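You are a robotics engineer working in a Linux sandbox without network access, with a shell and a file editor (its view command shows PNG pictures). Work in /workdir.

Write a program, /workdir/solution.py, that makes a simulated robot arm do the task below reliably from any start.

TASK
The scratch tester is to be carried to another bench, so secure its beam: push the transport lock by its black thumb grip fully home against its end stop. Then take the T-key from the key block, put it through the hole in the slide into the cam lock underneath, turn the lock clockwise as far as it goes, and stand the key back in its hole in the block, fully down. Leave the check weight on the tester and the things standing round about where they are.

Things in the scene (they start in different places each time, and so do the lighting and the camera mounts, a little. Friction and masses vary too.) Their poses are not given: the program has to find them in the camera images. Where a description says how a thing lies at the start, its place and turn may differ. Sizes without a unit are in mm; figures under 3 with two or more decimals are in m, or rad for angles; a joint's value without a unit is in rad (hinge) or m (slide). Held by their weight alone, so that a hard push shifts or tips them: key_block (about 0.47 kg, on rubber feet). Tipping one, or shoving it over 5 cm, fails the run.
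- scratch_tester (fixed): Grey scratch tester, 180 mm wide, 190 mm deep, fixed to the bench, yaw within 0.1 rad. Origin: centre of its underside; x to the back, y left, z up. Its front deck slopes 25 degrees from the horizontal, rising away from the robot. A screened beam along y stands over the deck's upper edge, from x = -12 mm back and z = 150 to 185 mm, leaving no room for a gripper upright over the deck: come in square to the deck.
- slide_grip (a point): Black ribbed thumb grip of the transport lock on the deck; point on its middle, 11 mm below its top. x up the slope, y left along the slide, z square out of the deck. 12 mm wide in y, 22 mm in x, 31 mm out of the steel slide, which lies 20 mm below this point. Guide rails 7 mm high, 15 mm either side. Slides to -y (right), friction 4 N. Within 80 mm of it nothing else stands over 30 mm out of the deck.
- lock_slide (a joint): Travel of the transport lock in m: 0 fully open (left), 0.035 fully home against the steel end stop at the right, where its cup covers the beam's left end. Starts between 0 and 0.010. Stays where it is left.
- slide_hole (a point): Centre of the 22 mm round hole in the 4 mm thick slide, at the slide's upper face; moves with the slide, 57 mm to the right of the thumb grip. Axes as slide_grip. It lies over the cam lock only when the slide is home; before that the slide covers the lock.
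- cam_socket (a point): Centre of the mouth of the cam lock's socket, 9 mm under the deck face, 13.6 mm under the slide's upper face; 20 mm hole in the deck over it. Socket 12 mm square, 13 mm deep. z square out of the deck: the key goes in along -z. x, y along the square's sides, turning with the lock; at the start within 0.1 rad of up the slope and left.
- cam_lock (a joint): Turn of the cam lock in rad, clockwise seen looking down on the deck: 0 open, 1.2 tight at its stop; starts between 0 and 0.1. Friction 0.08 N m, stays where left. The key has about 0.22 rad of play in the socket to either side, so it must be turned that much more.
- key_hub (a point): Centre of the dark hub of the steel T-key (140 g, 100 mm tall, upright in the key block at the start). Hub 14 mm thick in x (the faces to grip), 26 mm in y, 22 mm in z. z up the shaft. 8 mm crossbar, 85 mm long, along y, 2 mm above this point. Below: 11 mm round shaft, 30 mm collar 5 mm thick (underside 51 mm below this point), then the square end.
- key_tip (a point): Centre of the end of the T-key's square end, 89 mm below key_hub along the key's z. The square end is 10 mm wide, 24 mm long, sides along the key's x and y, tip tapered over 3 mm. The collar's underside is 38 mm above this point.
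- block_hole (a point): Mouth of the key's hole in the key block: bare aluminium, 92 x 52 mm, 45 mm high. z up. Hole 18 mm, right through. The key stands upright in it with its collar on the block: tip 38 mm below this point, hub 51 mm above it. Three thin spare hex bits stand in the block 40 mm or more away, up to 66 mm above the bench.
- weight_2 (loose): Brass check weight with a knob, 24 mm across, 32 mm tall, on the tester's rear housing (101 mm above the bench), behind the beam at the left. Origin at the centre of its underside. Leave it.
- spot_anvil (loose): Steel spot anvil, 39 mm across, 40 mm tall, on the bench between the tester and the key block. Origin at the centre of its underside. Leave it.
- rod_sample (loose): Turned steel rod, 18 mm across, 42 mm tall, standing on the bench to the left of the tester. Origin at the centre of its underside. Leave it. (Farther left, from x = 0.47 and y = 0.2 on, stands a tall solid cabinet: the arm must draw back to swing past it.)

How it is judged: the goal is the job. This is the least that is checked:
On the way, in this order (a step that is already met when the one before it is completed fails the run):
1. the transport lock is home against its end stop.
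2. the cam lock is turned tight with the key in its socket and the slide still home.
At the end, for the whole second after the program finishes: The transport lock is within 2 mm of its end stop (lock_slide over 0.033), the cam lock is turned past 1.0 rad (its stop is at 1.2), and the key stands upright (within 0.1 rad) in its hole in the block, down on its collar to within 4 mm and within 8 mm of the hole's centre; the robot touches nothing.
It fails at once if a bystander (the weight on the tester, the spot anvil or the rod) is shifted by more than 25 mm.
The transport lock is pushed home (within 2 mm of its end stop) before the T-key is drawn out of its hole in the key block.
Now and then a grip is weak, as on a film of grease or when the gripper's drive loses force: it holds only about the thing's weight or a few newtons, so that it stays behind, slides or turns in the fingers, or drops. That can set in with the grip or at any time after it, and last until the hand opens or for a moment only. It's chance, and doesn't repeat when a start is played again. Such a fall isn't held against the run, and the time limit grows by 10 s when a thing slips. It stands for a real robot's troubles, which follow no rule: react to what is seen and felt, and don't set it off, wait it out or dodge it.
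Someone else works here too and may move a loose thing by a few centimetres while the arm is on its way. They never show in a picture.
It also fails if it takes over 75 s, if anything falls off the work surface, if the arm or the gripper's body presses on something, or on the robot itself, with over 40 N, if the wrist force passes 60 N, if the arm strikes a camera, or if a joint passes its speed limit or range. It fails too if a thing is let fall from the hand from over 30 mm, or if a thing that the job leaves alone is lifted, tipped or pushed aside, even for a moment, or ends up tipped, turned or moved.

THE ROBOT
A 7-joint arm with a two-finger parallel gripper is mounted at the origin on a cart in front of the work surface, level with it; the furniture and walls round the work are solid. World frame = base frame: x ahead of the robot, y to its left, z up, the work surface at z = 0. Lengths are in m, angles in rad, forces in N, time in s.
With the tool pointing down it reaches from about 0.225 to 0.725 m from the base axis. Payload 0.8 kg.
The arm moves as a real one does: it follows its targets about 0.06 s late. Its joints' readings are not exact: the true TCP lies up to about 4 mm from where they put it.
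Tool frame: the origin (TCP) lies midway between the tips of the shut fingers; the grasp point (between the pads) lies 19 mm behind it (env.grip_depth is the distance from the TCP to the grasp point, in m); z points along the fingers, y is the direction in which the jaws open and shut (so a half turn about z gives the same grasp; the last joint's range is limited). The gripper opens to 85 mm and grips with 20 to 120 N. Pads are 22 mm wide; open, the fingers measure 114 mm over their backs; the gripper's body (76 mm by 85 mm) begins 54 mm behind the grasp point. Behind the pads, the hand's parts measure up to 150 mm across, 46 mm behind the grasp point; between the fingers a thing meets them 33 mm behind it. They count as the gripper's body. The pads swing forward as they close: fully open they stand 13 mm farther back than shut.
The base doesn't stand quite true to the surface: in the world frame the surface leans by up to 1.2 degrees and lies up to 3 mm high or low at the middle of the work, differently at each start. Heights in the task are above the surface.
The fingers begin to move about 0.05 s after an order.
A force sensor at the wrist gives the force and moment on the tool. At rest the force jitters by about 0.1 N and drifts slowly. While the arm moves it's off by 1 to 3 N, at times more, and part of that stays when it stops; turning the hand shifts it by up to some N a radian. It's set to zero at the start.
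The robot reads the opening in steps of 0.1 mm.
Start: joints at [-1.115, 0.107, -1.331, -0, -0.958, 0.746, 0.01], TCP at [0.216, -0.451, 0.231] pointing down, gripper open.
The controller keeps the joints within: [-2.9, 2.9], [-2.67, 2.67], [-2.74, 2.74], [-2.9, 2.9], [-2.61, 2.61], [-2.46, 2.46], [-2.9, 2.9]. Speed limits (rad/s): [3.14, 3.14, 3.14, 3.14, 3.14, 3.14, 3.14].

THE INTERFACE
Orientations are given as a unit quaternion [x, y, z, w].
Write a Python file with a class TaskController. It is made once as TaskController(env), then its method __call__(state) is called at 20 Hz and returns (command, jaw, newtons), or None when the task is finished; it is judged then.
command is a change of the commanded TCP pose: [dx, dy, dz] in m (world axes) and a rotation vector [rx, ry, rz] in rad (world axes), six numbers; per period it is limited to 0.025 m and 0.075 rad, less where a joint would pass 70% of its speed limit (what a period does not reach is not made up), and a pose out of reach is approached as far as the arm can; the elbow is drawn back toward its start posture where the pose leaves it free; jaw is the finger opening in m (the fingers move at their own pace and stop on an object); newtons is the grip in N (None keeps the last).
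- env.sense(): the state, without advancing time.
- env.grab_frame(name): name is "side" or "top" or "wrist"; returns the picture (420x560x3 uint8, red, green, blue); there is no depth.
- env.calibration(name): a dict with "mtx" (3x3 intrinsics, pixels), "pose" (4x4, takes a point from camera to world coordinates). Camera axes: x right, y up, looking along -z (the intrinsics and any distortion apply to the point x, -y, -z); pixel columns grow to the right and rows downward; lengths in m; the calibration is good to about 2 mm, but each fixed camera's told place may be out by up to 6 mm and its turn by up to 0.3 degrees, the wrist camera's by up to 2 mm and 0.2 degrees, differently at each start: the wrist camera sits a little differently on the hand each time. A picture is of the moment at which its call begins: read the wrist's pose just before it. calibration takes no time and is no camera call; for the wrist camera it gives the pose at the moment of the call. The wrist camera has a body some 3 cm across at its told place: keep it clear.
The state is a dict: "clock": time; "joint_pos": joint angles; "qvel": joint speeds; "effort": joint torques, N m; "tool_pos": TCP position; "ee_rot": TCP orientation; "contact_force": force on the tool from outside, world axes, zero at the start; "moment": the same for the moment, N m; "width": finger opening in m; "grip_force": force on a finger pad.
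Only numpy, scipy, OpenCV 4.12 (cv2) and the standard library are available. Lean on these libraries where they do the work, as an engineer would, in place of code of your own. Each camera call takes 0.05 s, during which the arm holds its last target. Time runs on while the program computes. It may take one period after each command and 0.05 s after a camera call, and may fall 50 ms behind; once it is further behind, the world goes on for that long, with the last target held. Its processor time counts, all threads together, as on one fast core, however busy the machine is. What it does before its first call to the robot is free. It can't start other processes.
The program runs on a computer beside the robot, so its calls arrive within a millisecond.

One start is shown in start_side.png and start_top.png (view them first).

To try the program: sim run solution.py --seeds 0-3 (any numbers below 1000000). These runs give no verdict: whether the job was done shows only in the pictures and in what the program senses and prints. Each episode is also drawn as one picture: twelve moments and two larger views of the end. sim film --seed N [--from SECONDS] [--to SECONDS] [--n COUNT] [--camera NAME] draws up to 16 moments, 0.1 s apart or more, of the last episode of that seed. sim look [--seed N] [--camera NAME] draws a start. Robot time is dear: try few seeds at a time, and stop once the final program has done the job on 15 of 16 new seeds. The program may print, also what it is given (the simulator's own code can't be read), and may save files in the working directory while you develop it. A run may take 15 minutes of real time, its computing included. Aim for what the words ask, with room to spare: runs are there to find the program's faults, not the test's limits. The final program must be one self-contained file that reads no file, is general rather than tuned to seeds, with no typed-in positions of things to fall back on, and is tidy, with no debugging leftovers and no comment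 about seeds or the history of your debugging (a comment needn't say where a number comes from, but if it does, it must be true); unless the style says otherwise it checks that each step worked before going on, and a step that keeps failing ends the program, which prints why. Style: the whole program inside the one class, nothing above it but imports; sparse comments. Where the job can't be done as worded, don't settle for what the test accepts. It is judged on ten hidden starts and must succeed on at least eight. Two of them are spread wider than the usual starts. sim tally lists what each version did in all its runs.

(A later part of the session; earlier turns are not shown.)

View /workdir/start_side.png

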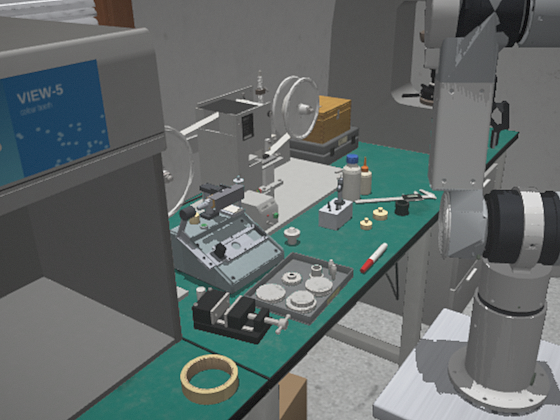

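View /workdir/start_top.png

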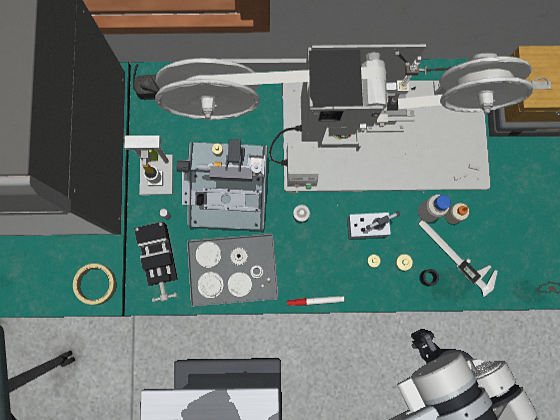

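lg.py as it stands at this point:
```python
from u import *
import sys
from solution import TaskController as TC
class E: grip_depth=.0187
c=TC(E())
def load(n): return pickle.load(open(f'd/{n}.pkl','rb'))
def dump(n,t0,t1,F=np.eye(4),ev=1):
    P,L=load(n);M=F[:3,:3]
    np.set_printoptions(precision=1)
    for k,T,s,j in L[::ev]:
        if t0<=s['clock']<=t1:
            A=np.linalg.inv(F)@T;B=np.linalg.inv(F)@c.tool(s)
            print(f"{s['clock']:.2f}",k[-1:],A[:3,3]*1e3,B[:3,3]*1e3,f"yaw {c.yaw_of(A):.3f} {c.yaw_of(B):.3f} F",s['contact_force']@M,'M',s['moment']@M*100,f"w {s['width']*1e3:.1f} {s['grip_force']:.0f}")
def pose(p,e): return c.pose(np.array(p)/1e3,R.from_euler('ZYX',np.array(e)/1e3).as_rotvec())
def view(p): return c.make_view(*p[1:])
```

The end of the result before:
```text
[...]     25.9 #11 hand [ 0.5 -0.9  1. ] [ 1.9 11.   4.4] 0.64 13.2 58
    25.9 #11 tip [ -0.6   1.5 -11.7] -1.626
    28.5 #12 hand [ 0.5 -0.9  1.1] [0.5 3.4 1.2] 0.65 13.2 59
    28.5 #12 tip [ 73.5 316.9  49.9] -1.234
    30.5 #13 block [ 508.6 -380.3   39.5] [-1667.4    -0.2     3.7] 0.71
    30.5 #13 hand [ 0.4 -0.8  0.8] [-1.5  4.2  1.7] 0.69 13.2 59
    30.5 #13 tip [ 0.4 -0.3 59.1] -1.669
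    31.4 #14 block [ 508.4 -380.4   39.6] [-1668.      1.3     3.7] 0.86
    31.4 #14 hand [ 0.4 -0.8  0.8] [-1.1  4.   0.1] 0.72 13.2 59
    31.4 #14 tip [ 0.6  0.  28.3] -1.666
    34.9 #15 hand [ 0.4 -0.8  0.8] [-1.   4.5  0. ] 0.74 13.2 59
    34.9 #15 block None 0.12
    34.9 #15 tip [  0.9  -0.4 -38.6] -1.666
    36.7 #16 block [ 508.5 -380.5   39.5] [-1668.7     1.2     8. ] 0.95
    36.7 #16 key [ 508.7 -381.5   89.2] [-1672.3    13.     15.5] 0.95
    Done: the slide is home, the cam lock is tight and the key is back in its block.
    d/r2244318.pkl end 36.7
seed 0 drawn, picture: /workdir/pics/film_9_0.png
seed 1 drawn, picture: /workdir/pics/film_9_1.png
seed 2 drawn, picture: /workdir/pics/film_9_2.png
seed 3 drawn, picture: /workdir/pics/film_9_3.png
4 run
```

View /workdir/pics/film_9_0.png

```bash
cd /workdir; python3 -c "
from lg import *
F=pose([607.3,-50.9,68.7],[-113,-442.7,4.8])@c.pose(c.SOCKET)
P,L=load('r2244405')
print([(round(s['clock'],2),round(s['grip_force'])) for k,T,s,j in L if 16<s['clock']<18.4])
dump('r2244405',24,26.6,F,2)
ims=[load(n)[0][i][2] for n,i in (('r2244405',15),('r2244320',15),('r2244318',15),('r2244405',11))]
save('z.png',np.vstack([np.hstack(ims[:2]),np.hstack(ims[2:])]),1.3)
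"
```

View /workdir/z.png

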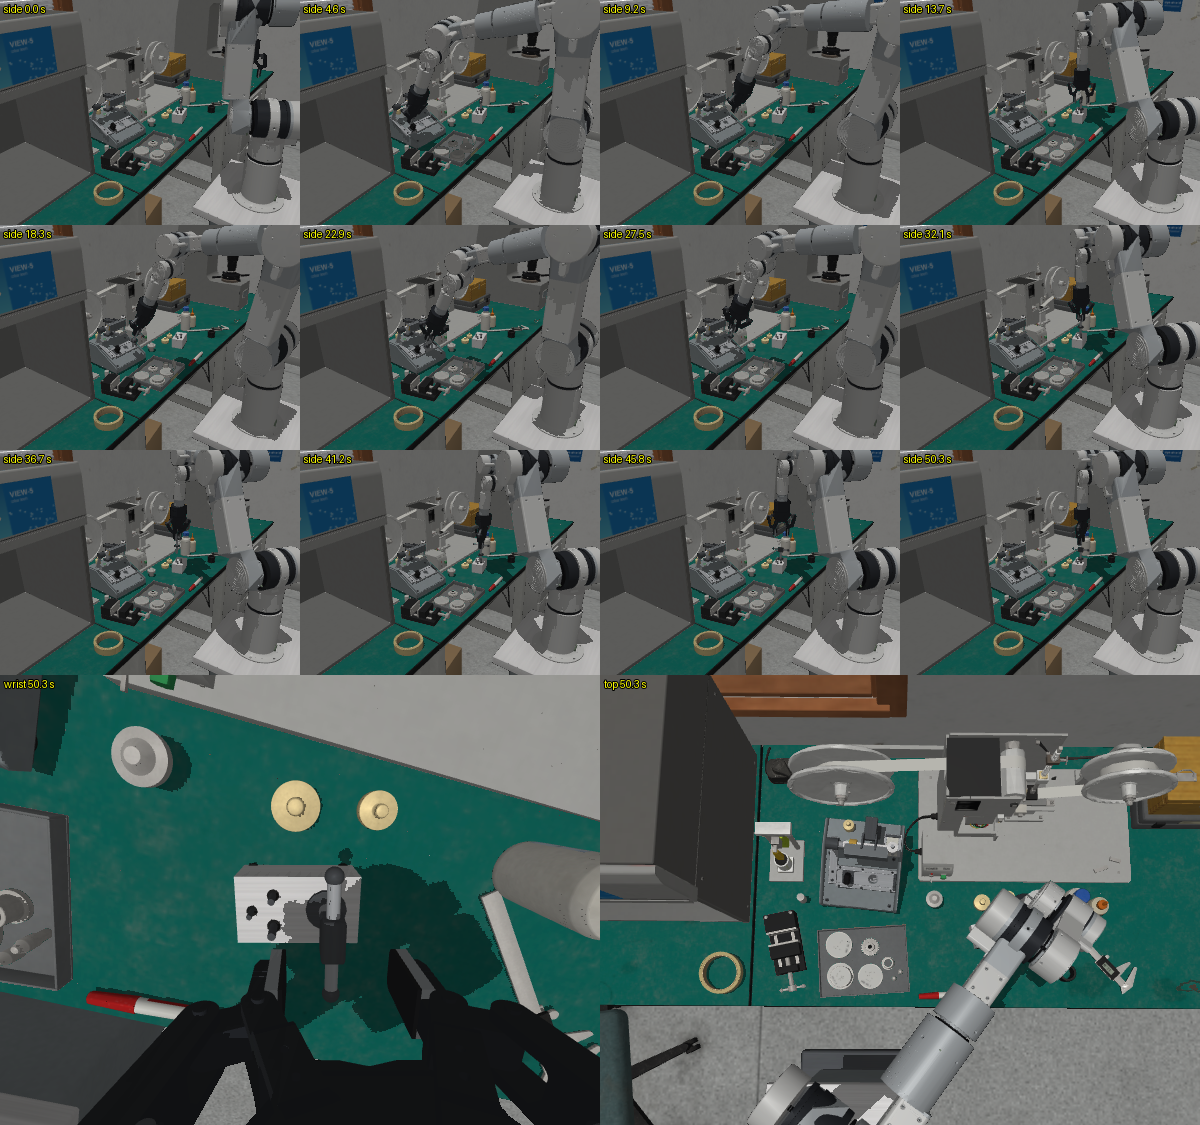

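```text
[(16.02, 59), (16.07, 59), (16.17, 59), (16.22, 59), (16.27, 59), (16.32, 59), (16.37, 59), (16.42, 59), (16.47, 59), (16.52, 59), (16.57, 59), (16.62, 59), (16.67, 59), (16.72, 59), (16.77, 59), (16.82, 59), (16.87, 59), (16.92, 59), (16.97, 59), (17.02, 59), (17.07, 59), (17.12, 26), (17.17, 14), (17.22, 65), (17.27, 65), (17.32, 65), (17.37, 65), (17.42, 65), (17.47, 65), (17.52, 65), (17.57, 65), (17.62, 65), (17.67, 65), (17.72, 65), (17.77, 65), (17.82, 65), (17.87, 65), (17.92, 65), (17.97, 65), (18.02, 65), (18.07, 65), (18.12, 65), (18.17, 65), (18.22, 65), (18.32, 65), (18.37, 65)]
24.07 ['turn_key'] [ 1.6 -1.4 59. ] [ 0.9  0.9 58.3] yaw -1.389 -1.356 F [-2.9  2.7  1.8] M [ 61.2 101.8   3.6] w 13.0 66
24.17 ['turn_key'] [ 1.6 -1.5 59. ] [ 0.9  0.8 58.4] yaw -1.419 -1.386 F [-2.3  2.9  2.4] M [ 74.2 102.    4. ] w 13.0 66
24.27 ['turn_key'] [ 1.6 -1.5 59. ] [ 0.9  0.8 58.4] yaw -1.449 -1.416 F [-1.9  3.3  2.2] M [ 86.7 104.    3.5] w 13.0 66
24.37 ['turn_key'] [ 1.5 -1.6 59. ] [ 0.9  0.7 58.4] yaw -1.479 -1.447 F [-2.4  3.6  2.4] M [ 97.1 104.2   3.6] w 13.0 66
24.47 ['turn_key'] [ 1.5 -1.6 59. ] [ 0.9  0.7 58.4] yaw -1.509 -1.477 F [-2.9  3.7  2.5] M [107.2 108.3   3. ] w 13.0 66
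24.57 ['turn_key'] [ 1.4 -1.7 59. ] [ 0.9  0.7 58.4] yaw -1.539 -1.506 F [-2.3  4.8  2.5] M [112.8 106.5   3.5] w 13.0 66
24.67 ['turn_key'] [ 1.4 -1.7 59. ] [ 0.9  0.6 58.4] yaw -1.569 -1.536 F [-3.   4.8  2.5] M [114.9 107.8   2.7] w 13.0 66
24.77 ['turn_key'] [ 1.3 -1.8 59. ] [ 0.9  0.6 58.4] yaw -1.599 -1.564 F [-3.3  4.3  2.2] M [119.3 106.7   9.3] w 13.0 66
24.87 ['wait'] [ 1.3 -1.8 59. ] [ 0.9  0.6 58.4] yaw -1.614 -1.593 F [-2.9  4.7  1.9] M [122.8 106.4  11.4] w 13.0 66
24.97 ['wait'] [ 1.3 -1.8 59. ] [ 0.9  0.6 58.4] yaw -1.614 -1.607 F [-2.8  4.7  2.2] M [124.1 106.7  11.3] w 13.0 66
25.12 ['move'] [ 1.3 -1.8 59. ] [ 0.9  0.6 58.4] yaw -1.609 -1.608 F [-2.7  4.4  2. ] M [124.2 105.6  13.3] w 13.0 66
25.22 ['move'] [ 1.3 -1.7 59. ] [ 0.9  0.6 58.4] yaw -1.589 -1.605 F [-2.5  4.4  2.1] M [123.9 105.6   8.1] w 13.0 66
25.32 ['move'] [ 1.4 -1.7 59. ] [ 1.   0.6 58.4] yaw -1.545 -1.589 F [-2.8  4.4  2.3] M [123.4 107.3  -1.6] w 13.0 66
25.42 ['move'] [ 1.5 -1.5 58.9] [ 1.   0.6 58.3] yaw -1.473 -1.548 F [-2.7  4.8  2.3] M [114.8 110.6  -3.1] w 13.0 66
25.52 ['move'] [ 1.7 -1.4 58.9] [ 1.   0.6 58.4] yaw -1.387 -1.479 F [-2.5  3.6  1.6] M [112.6 105.4  -4.9] w 13.0 66
25.62 ['move'] [ 1.8 -1.3 58.9] [ 1.   0.5 58.4] yaw -1.305 -1.395 F [-2.3  3.6  2. ] M [104.8 105.9  -4.6] w 13.0 66
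25.72 ['move'] [ 1.9 -1.2 58.9] [ 1.   0.4 58.4] yaw -1.246 -1.314 F [-3.4  3.9  2.8] M [ 95.9 105.9  -3.3] w 13.0 66
25.82 ['move'] [ 2.  -1.1 58.9] [ 1.1  0.4 58.4] yaw -1.216 -1.254 F [-3.   2.9  2. ] M [ 83.4 104.3  -3.7] w 13.0 66
25.92 ['move'] [ 2.  -1.1 58.9] [ 1.2  0.4 58.4] yaw -1.205 -1.220 F [-2.7  3.   1.6] M [ 77.2 105.5  -3.7] w 13.0 66
26.02 ['wait'] [ 2.  -1.1 58.9] [ 1.3  0.4 58.4] yaw -1.203 -1.207 F [-2.7  3.   2.3] M [ 80.1 109.8  -4.2] w 13.0 66
26.12 ['wait'] [ 2.  -1.1 58.9] [ 1.3  0.3 58.4] yaw -1.203 -1.204 F [-2.7  3.5  2. ] M [ 93.9 114.9  -4.3] w 13.0 66
26.22 ['move'] [ 2.  -1.1 59.3] [ 1.3  0.2 58.4] yaw -1.203 -1.204 F [-3.1  4.   1.6] M [107.6 119.8  -4.5] w 13.0 66
26.32 ['move'] [ 2.  -1.1 60.8] [ 1.2  0.2 58.4] yaw -1.203 -1.204 F [-2.7  4.  -0.7] M [112.4 111.8  -4.1] w 13.0 66
26.42 ['move'] [ 2.  -1.1 64.2] [ 1.5  0.2 59.3] yaw -1.203 -1.204 F [-2.7  4.1 -2.4] M [126.6 112.7  -4.1] w 13.0 65
26.52 ['move'] [ 2.  -1.1 69.7] [ 1.8  0.3 62.8] yaw -1.203 -1.203 F [-3.   5.8 -2.7] M [149.8 115.2  -2.5] w 13.0 65
```

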